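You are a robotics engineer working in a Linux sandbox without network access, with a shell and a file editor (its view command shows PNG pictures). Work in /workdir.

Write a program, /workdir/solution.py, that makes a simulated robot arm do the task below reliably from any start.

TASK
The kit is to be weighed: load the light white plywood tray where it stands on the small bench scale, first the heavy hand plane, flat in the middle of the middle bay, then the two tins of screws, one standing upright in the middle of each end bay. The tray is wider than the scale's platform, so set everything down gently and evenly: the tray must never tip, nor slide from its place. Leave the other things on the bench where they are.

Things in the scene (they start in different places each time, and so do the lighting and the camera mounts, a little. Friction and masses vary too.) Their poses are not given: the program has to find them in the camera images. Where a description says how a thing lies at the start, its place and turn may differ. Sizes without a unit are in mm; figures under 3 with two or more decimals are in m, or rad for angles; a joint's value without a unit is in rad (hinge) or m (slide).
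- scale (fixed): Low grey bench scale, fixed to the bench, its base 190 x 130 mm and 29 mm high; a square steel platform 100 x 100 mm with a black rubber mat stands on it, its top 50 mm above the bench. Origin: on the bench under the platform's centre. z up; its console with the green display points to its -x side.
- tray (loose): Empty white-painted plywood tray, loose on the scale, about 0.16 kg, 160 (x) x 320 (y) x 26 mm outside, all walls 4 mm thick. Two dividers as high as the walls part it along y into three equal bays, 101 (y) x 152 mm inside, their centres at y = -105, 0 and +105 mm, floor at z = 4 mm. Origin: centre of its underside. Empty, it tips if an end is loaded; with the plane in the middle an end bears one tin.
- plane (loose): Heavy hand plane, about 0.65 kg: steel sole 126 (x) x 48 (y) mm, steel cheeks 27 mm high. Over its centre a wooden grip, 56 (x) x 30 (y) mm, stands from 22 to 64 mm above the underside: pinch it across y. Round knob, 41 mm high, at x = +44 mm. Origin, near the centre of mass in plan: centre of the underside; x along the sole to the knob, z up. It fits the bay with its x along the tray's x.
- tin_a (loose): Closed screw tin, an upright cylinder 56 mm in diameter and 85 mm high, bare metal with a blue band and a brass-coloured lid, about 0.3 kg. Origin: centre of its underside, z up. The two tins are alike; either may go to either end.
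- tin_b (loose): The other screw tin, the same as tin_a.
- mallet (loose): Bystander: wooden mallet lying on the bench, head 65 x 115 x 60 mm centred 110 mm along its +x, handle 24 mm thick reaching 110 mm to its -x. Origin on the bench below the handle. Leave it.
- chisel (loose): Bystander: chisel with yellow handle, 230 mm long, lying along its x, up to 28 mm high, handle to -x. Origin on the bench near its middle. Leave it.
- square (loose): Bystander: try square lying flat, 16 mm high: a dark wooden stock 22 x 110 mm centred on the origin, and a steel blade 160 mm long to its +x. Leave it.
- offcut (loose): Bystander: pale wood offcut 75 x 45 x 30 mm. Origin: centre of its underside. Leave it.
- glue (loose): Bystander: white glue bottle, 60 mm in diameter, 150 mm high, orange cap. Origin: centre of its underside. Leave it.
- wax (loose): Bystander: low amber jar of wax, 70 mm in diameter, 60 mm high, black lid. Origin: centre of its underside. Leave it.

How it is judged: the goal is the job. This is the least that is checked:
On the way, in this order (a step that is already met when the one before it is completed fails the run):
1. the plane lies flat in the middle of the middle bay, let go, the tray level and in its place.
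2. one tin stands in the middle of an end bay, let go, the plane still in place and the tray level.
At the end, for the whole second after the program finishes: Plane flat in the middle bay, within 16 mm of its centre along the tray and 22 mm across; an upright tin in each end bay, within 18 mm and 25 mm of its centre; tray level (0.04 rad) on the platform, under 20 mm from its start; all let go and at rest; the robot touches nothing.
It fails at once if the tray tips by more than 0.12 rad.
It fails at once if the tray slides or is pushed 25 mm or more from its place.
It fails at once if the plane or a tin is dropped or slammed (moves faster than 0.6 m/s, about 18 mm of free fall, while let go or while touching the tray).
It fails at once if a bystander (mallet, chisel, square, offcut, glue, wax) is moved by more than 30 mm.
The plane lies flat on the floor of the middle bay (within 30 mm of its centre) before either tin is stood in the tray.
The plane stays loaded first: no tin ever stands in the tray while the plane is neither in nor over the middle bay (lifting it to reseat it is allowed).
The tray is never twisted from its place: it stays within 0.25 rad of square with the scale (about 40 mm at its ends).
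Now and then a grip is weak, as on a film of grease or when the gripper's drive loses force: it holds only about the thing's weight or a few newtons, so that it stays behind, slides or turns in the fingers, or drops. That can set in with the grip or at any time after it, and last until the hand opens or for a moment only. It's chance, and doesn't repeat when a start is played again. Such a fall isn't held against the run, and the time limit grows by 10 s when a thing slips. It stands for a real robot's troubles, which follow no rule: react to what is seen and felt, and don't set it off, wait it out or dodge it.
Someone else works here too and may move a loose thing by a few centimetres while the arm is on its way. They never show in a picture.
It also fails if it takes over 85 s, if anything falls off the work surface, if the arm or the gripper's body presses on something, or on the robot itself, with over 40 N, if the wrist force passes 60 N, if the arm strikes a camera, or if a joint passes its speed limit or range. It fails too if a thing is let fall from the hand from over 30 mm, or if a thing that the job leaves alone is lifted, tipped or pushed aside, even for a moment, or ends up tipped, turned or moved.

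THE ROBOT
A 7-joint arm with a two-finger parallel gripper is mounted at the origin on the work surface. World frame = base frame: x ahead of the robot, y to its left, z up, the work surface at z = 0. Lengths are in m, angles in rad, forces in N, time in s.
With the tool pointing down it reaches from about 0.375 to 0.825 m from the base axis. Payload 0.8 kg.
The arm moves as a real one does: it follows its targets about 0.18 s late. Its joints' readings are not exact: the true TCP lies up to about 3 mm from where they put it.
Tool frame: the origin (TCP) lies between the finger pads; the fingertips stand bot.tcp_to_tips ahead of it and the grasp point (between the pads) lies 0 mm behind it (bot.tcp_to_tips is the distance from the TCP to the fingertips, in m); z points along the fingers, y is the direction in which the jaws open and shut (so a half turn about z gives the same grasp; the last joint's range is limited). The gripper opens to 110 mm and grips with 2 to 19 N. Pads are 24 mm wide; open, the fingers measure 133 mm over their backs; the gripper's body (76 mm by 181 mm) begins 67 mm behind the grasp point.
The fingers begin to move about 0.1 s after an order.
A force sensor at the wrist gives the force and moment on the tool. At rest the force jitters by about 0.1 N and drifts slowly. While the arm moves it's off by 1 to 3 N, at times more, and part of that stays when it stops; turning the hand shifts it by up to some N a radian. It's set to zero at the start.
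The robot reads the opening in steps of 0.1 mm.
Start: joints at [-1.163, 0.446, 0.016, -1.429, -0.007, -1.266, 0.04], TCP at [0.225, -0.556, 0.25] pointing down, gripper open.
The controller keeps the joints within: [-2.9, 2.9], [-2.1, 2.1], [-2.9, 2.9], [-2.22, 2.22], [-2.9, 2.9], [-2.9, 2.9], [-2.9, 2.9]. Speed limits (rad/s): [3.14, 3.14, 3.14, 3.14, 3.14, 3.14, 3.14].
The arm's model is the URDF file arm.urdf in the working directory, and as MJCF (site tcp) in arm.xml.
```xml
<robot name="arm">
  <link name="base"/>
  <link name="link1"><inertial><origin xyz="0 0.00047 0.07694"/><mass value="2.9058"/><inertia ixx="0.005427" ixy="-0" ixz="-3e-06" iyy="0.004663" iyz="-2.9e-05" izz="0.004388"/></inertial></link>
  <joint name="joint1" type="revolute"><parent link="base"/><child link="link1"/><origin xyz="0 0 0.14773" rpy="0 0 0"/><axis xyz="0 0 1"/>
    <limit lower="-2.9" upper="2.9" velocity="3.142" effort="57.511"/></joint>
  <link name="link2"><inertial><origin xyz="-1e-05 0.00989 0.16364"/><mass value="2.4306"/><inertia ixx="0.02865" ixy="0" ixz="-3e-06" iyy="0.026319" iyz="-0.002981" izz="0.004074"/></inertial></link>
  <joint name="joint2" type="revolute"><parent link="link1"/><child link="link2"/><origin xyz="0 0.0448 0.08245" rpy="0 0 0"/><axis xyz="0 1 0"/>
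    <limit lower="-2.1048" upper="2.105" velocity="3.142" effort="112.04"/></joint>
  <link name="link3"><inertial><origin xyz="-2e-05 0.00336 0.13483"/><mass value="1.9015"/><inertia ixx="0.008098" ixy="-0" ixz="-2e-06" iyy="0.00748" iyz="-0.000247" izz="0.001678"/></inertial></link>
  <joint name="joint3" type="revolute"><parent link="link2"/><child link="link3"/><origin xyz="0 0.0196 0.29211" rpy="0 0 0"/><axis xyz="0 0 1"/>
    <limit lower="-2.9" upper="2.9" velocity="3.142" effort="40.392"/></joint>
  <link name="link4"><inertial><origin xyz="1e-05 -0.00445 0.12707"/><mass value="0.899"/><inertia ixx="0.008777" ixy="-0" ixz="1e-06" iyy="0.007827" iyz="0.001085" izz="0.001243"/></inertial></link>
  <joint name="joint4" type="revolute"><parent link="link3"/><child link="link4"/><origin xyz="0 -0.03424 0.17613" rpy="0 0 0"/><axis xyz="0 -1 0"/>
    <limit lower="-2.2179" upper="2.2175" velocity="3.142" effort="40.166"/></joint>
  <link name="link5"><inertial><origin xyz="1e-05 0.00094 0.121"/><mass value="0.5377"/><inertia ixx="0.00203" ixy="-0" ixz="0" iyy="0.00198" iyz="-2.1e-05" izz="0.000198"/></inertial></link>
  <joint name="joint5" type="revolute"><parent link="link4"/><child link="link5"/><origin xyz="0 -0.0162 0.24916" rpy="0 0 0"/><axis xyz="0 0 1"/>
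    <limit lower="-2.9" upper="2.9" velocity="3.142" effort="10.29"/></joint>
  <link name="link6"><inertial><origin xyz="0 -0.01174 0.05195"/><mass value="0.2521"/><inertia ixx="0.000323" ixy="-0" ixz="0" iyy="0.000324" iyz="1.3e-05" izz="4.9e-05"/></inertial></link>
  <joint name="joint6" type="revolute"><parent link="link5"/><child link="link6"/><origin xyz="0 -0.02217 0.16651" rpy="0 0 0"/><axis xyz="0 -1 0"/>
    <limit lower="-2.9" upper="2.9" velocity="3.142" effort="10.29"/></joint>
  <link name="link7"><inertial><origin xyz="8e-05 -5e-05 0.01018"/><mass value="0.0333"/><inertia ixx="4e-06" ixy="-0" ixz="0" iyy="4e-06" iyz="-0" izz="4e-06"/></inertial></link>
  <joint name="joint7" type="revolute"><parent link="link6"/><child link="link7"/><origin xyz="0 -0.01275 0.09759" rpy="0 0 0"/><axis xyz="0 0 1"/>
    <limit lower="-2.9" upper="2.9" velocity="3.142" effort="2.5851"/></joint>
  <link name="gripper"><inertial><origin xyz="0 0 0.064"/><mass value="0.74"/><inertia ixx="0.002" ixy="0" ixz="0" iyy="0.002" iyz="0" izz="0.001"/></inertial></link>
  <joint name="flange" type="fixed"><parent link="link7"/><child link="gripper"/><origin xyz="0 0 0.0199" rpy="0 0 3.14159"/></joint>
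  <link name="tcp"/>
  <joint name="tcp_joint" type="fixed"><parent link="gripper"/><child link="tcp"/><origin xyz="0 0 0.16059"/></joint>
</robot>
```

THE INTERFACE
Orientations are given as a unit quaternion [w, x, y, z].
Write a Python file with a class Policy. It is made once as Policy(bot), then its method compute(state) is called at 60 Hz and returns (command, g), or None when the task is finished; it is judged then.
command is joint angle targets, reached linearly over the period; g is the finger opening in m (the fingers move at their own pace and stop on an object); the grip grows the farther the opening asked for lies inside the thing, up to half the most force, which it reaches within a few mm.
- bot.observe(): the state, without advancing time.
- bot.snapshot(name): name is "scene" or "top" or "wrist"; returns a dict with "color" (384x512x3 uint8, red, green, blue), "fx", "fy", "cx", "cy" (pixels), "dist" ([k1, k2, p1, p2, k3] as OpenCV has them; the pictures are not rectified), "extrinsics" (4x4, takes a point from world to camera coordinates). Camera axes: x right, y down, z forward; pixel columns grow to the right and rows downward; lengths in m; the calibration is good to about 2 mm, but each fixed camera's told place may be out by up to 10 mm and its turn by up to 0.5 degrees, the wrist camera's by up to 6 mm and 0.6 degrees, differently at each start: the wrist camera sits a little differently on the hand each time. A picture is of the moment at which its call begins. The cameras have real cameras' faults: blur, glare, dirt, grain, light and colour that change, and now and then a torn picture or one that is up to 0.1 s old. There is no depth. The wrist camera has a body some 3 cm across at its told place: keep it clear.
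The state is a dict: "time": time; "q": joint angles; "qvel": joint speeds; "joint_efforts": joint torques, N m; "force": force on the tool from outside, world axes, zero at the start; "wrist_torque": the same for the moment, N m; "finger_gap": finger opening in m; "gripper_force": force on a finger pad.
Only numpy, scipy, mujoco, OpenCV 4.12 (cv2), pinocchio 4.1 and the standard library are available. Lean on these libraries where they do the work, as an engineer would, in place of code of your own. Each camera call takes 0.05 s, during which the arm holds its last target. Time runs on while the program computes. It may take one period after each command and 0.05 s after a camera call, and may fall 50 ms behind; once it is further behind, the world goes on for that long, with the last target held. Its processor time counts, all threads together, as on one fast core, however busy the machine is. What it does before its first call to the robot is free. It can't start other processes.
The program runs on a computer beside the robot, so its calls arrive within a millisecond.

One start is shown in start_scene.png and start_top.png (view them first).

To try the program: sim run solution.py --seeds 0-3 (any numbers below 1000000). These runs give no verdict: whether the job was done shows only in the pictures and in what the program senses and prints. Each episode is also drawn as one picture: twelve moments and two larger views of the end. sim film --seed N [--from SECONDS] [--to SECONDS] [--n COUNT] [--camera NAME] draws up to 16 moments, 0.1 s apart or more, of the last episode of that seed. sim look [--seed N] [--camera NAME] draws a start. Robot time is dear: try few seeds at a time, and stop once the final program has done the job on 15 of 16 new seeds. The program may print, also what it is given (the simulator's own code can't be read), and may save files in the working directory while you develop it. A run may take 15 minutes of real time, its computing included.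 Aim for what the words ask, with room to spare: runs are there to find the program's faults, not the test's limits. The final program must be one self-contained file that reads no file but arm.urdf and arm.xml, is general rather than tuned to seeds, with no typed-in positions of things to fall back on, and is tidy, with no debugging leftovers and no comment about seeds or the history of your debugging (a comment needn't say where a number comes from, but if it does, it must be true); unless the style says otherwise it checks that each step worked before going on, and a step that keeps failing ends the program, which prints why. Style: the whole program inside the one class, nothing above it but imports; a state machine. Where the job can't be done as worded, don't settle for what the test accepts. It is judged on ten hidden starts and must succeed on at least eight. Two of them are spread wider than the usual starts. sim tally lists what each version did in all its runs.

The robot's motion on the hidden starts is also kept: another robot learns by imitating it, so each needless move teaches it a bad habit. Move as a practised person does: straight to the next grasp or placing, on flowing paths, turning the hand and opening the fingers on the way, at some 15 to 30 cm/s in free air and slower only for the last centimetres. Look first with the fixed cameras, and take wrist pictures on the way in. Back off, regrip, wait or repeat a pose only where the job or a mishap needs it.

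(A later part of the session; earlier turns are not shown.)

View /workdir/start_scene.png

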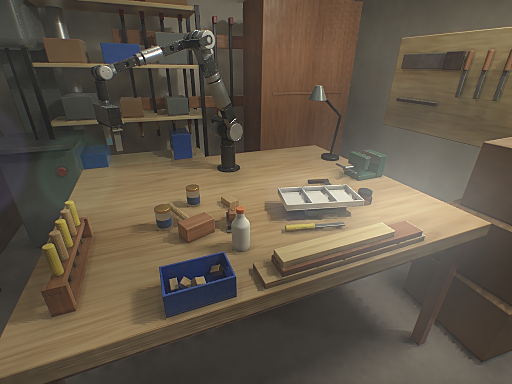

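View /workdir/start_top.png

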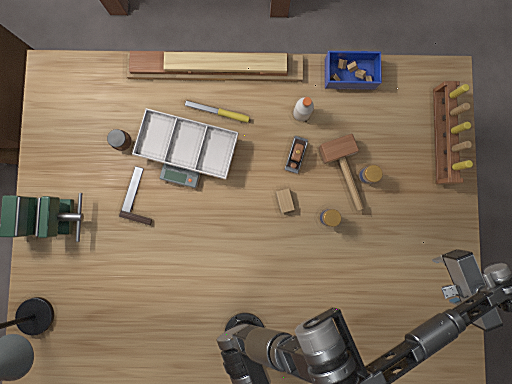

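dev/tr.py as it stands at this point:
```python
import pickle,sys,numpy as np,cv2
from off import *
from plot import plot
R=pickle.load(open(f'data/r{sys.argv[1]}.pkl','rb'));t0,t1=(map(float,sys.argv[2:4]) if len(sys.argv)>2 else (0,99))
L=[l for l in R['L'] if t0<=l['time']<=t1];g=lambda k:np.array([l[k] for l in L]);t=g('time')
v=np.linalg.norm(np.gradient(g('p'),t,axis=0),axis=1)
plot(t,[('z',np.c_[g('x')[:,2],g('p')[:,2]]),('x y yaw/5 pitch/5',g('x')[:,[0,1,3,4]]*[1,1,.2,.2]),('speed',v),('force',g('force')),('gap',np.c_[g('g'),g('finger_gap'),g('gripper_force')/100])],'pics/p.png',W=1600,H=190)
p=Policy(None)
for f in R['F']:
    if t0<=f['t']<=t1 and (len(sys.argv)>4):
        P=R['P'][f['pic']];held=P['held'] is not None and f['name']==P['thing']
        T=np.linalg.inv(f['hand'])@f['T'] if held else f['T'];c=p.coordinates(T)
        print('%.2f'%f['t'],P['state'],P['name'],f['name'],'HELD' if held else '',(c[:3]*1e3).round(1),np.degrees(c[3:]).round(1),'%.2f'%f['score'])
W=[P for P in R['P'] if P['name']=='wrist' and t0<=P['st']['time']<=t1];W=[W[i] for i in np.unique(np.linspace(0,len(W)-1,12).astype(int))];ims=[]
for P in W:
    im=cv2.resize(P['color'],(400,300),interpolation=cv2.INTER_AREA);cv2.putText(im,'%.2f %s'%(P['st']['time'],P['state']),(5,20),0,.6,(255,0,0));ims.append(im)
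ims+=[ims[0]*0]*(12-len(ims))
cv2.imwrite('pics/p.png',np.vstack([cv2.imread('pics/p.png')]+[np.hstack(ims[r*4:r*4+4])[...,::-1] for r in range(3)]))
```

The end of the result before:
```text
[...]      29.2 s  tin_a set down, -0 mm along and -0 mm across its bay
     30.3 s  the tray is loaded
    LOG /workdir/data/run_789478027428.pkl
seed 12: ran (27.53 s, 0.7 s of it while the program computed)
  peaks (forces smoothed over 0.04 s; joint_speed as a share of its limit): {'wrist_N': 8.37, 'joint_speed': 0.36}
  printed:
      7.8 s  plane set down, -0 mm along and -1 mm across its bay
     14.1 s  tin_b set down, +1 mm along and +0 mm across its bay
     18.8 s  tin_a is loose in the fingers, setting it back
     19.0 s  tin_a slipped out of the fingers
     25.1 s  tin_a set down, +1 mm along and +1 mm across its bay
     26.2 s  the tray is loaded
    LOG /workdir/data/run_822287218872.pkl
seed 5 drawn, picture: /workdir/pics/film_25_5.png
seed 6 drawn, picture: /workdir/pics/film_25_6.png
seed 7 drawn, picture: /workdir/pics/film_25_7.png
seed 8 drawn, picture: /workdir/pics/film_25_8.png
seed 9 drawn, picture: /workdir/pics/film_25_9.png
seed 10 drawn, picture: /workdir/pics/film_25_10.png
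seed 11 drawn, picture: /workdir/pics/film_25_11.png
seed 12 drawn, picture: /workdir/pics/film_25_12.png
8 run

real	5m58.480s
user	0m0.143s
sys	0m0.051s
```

```bash
cd /workdir; python dev/tr.py 6 3.5 8.3 v | grep -v 'top'; cp pics/p.png pics/p1.png; echo; python dev/tr.py 11 4 21 v| grep -v 'top';cp pics/p.png pics/p2.png;  python dev/tr.py 9
```

View /workdir/pics/p1.png

View /workdir/pics/p2.png

View /workdir/pics/p.png

```text
3.71 carry wrist plane HELD [  0.    0.  -44.4] [0.  1.2] 0.76
3.94 carry wrist plane HELD [  0.5   0.  -44.4] [0.  0.6] 0.76
4.16 carry wrist plane HELD [  0.2   0.  -44.7] [0.  1.1] 0.76
4.38 carry wrist plane HELD [  0.5   0.  -45.1] [0.  0.6] 0.77
4.59 carry wrist plane HELD [  1.    0.  -45.1] [ 0. -0.] 0.76
4.81 carry wrist plane HELD [  1.   -0.  -44.4] [ 0. -0.] 0.75
5.03 carry wrist plane HELD [  1.    0.  -45.7] [ 0. -0.] 0.76
5.24 carry wrist plane HELD [  0.7   0.  -45.7] [0.  0.4] 0.78
5.46 carry wrist plane HELD [ -0.3   0.  -45.5] [0.  1.7] 0.76
5.67 carry wrist tray  [571.1 257.1  50. ] [12.4 -0. ] 0.74
5.67 carry wrist plane HELD [ -0.4  -0.  -43.7] [0.  1.8] 0.76
5.89 carry wrist tray  [573.5 250.3  50. ] [12. -0.] 0.83
5.89 carry wrist plane HELD [ -4.4  -0.  -40.2] [0.  7.1] 0.80
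5.94 carry wrist plane HELD [ -4.4  -0.  -40.3] [0.  6.9] 0.80
6.11 carry wrist tray  [577.9 252.4  50. ] [10.2 -0. ] 0.82
6.11 carry wrist plane HELD [ -0.1  -0.  -45.4] [0.  0.8] 0.82
6.33 carry wrist tray  [578.8 252.6  50. ] [10.4 -0. ] 0.79
6.33 carry wrist plane HELD [ -3.8  -0.  -41.4] [0. 6.] 0.83
6.56 carry wrist tray  [580.1 252.6  50. ] [ 9.8 -0. ] 0.76
6.56 carry wrist plane HELD [ -5.3  -0.  -41. ] [0. 7.] 0.82
8.12 release wrist plane  [575.9 252.7  54. ] [ 9.5 -0. ] 0.82

4.19 carry wrist plane HELD [  0.8   0.  -47. ] [0.  0.7] 0.81
4.41 carry wrist plane HELD [  1.3  -0.  -47. ] [ 0. -0.] 0.81
4.62 carry wrist plane HELD [  2.5   0.  -48.2] [-0.  -1.5] 0.79
4.84 carry wrist plane HELD [  2.3   0.  -48.2] [-0.  -1.2] 0.78
5.06 carry wrist plane HELD [  1.3   0.  -47.9] [ 0. -0.] 0.79
5.28 carry wrist plane HELD [ -0.2   0.  -46.6] [0.  1.9] 0.81
5.49 carry wrist tray  [589.7 188.5  50. ] [20. -0.] 0.53
5.49 carry wrist plane HELD [  0.5   0.  -46.6] [0.  1.1] 0.81
5.71 carry wrist tray  [581.8 165.4  50. ] [26.7 -0. ] 0.53
5.71 carry wrist plane HELD [ -2.5  -0.  -44.4] [0.  4.9] 0.85
5.92 carry wrist tray  [560.1 157.1  50. ] [16.3 -0. ] 0.55
5.92 carry wrist plane HELD [ -2.1  -0.  -44.5] [0.  4.5] 0.88
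6.14 carry wrist tray  [558.7 159.1  50. ] [16.3 -0. ] 0.44
6.14 carry wrist plane HELD [  0.7  -0.  -41.3] [0.  0.8] 0.89
6.38 carry wrist tray  [565.8 159.5  50. ] [16.3 -0. ] 0.42
6.38 carry wrist plane HELD [ -1.5   0.  -43.4] [-0.   3.7] 0.88
6.59 carry wrist tray  [562.8 156.2  50. ] [16.3 -0. ] 0.41
6.59 carry wrist plane HELD [ -1.5  -0.  -44.1] [0.  3.7] 0.88
6.81 carry wrist tray  [562.5 154.6  50. ] [16.3 -0. ] 0.40
6.81 carry wrist plane HELD [ -1.5  -0.  -43.4] [0.  3.7] 0.88
7.03 carry wrist tray  [566.4 155.2  50. ] [16.3 -0. ] 0.39
7.03 carry wrist plane HELD [ -2.1   0.  -44.1] [-0.   4.5] 0.88
7.24 carry wrist tray  [566.4 155.2  50. ] [16.3 -0. ] 0.39
7.24 carry wrist plane HELD [ -1.5   0.  -43.4] [-0.   3.7] 0.87
7.46 carry wrist tray  [566.4 155.2  50. ] [16.3 -0. ] 0.39
7.46 carry wrist plane HELD [ -1.8   0.  -44.1] [-0.  4.] 0.87
8.86 carry wrist tray  [555.9 164.6  50. ] [16.3 -0. ] 0.46
8.86 carry wrist plane HELD [ -0.5  -0.  -42.7] [0.  2.4] 0.89
9.07 carry wrist tray  [575.4 173.3  50. ] [ 5.9 -0. ] 0.61
9.07 carry wrist plane HELD [ -0.4  -0.  -42.7] [0.  2.4] 0.89
9.29 carry wrist tray  [587.2 174.3  50. ] [-1.3 -0. ] 0.84
9.29 carry wrist plane HELD [ -2.1   0.  -44.1] [-0.   4.5] 0.88
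9.51 carry wrist tray  [587.2 174.3  50. ] [-0.9 -0. ] 0.85
9.51 carry wrist plane HELD [ -1.5  -0.  -44.5] [0.  3.7] 0.87
9.72 carry wrist tray  [587.1 174.9  50. ] [-1. -0.] 0.86
9.72 carry wrist plane HELD [ -2.1   0.  -43.6] [-0.   4.5] 0.88
9.94 carry wrist tray  [586.8 175.   50. ] [-1. -0.] 0.84
9.94 carry wrist plane HELD [ -2.1   0.  -44.5] [-0.   4.5] 0.87
11.38 release wrist plane  [587.4 174.4  54. ] [-1.7 -0. ] 0.86
11.58 reach wrist tin_b  [ 389.4 -347.7    0. ] [ 0. -0.] 0.00
11.80 reach wrist tin_b  [ 389.4 -347.7    0. ] [ 0. -0.] 0.00
12.02 reach wrist tin_b  [ 389.4 -347.7    0. ] [ 0. -0.] 0.00
12.23 reach wrist tin_b  [ 389.4 -347.7    0. ] [ 0. -0.] 0.00
12.45 reach wrist tin_b  [ 389.4 -347.7    0. ] [ 0. -0.] 0.00
12.67 reach wrist tin_b  [ 389.4 -347.7    0. ] [ 0. -0.] 0.00
12.88 reach wrist tin_b  [ 389.4 -347.7    0. ] [ 0. -0.] 0.00
13.10 reach wrist tin_b  [ 398.3 -348.1    0. ] [ 0. -0.] 0.88
13.10 reach wrist tin_a  [ 500.7 -446.7    0. ] [ 0. -0.] 0.00
13.32 reach wrist tin_b  [ 398.3 -347.2    0. ] [ 0. -0.] 0.88
13.32 reach wrist tin_a  [ 500.7 -446.7    0. ] [ 0. -0.] 0.00
13.53 reach wrist tin_b  [ 398.3 -346.8    0. ] [ 0. -0.] 0.88
13.53 reach wrist tin_a  [ 510.2 -445.4    0. ] [ 0. -0.] 0.00
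13.75 reach wrist tin_b  [ 398.3 -346.6    0. ] [ 0. -0.] 0.85
13.75 reach wrist tin_a  [ 509.2 -444.5    0. ] [ 0. -0.] 0.89
13.97 reach wrist tin_b  [ 397.8 -346.2    0. ] [ 0. -0.] 0.85
13.97 reach wrist tin_a  [ 509.2 -443.8    0. ] [ 0. -0.] 0.88
14.18 reach wrist tin_b  [ 397.3 -346.2    0. ] [ 0. -0.] 0.83
14.18 reach wrist tin_a  [ 509.2 -443.8    0. ] [ 0. -0.] 0.88
14.95 grip wrist tin_b HELD [ -0.2   0.  -55. ] [0. 0.] 0.81
15.21 carry wrist tin_b HELD [  0.6  -0.  -55.9] [ 0.  -0.8] 0.81
15.43 carry wrist tin_b HELD [ -0.2   0.  -55. ] [0. 0.] 0.81
15.64 carry wrist tin_b HELD [ -0.2   0.  -55. ] [0. 0.] 0.82
15.86 carry wrist tin_b HELD [ -0.2   0.  -55. ] [0. 0.] 0.82
16.07 carry wrist tin_b HELD [ -0.2   0.  -55. ] [0. 0.] 0.80
16.29 carry wrist tin_b HELD [ -0.2   0.  -55. ] [0. 0.] 0.80
16.51 carry wrist tin_b HELD [ -0.2   0.  -55.5] [0. 0.] 0.79
16.73 carry wrist tin_b HELD [ -0.2   0.  -55. ] [0. 0.] 0.79
16.94 carry wrist tin_b HELD [ -0.2   0.  -55. ] [0. 0.] 0.78
17.16 carry wrist tin_b HELD [  1.2  -0.  -55. ] [-0.  -1.5] 0.76
17.38 carry wrist tray  [584.2 174.3  50. ] [-0.8 -0. ] 0.81
17.38 carry wrist tin_b HELD [  1.6   0.  -55.8] [-0.  -2.4] 0.83
17.59 carry wrist tray  [584.7 175.   50. ] [-1. -0.] 0.83
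17.59 carry wrist tin_b HELD [  7.8   0.  -58.6] [-0.  -9.3] 0.83
17.64 carry wrist tin_b HELD [  7.8   0.  -57.9] [-0.  -9.3] 0.83
17.87 carry wrist tray  [586.1 174.3  50. ] [-0.9 -0. ] 0.84
17.87 carry wrist tin_b HELD [  0.1   0.  -56.8] [-0.  -1.8] 0.88
17.92 carry wrist tin_b HELD [ -0.5  -0.  -56.8] [ 0.  -1.2] 0.88
18.13 carry wrist tray  [586.8 174.8  50. ] [-1. -0.] 0.86
18.13 carry wrist tin_b HELD [  0.6   0.  -57.5] [ 0.  -2.2] 0.88
18.35 carry wrist tray  [586.8 174.8  50. ] [-1. -0.] 0.86
18.35 carry wrist tin_b HELD [ -0.4  -0.  -57.7] [ 0.  -1.5] 0.88
18.57 carry wrist tray  [587.1 174.6  50. ] [-1. -0.] 0.81
18.57 carry wrist tin_b HELD [  0.1  -0.  -57.5] [ 0.  -1.8] 0.88
20.53 release wrist tin_b  [588.6 279.8  54. ] [-1.1 -0. ] 0.86
20.83 reach wrist tin_a  [ 500.9 -446.8    0. ] [ 0. -0.] 0.00
```

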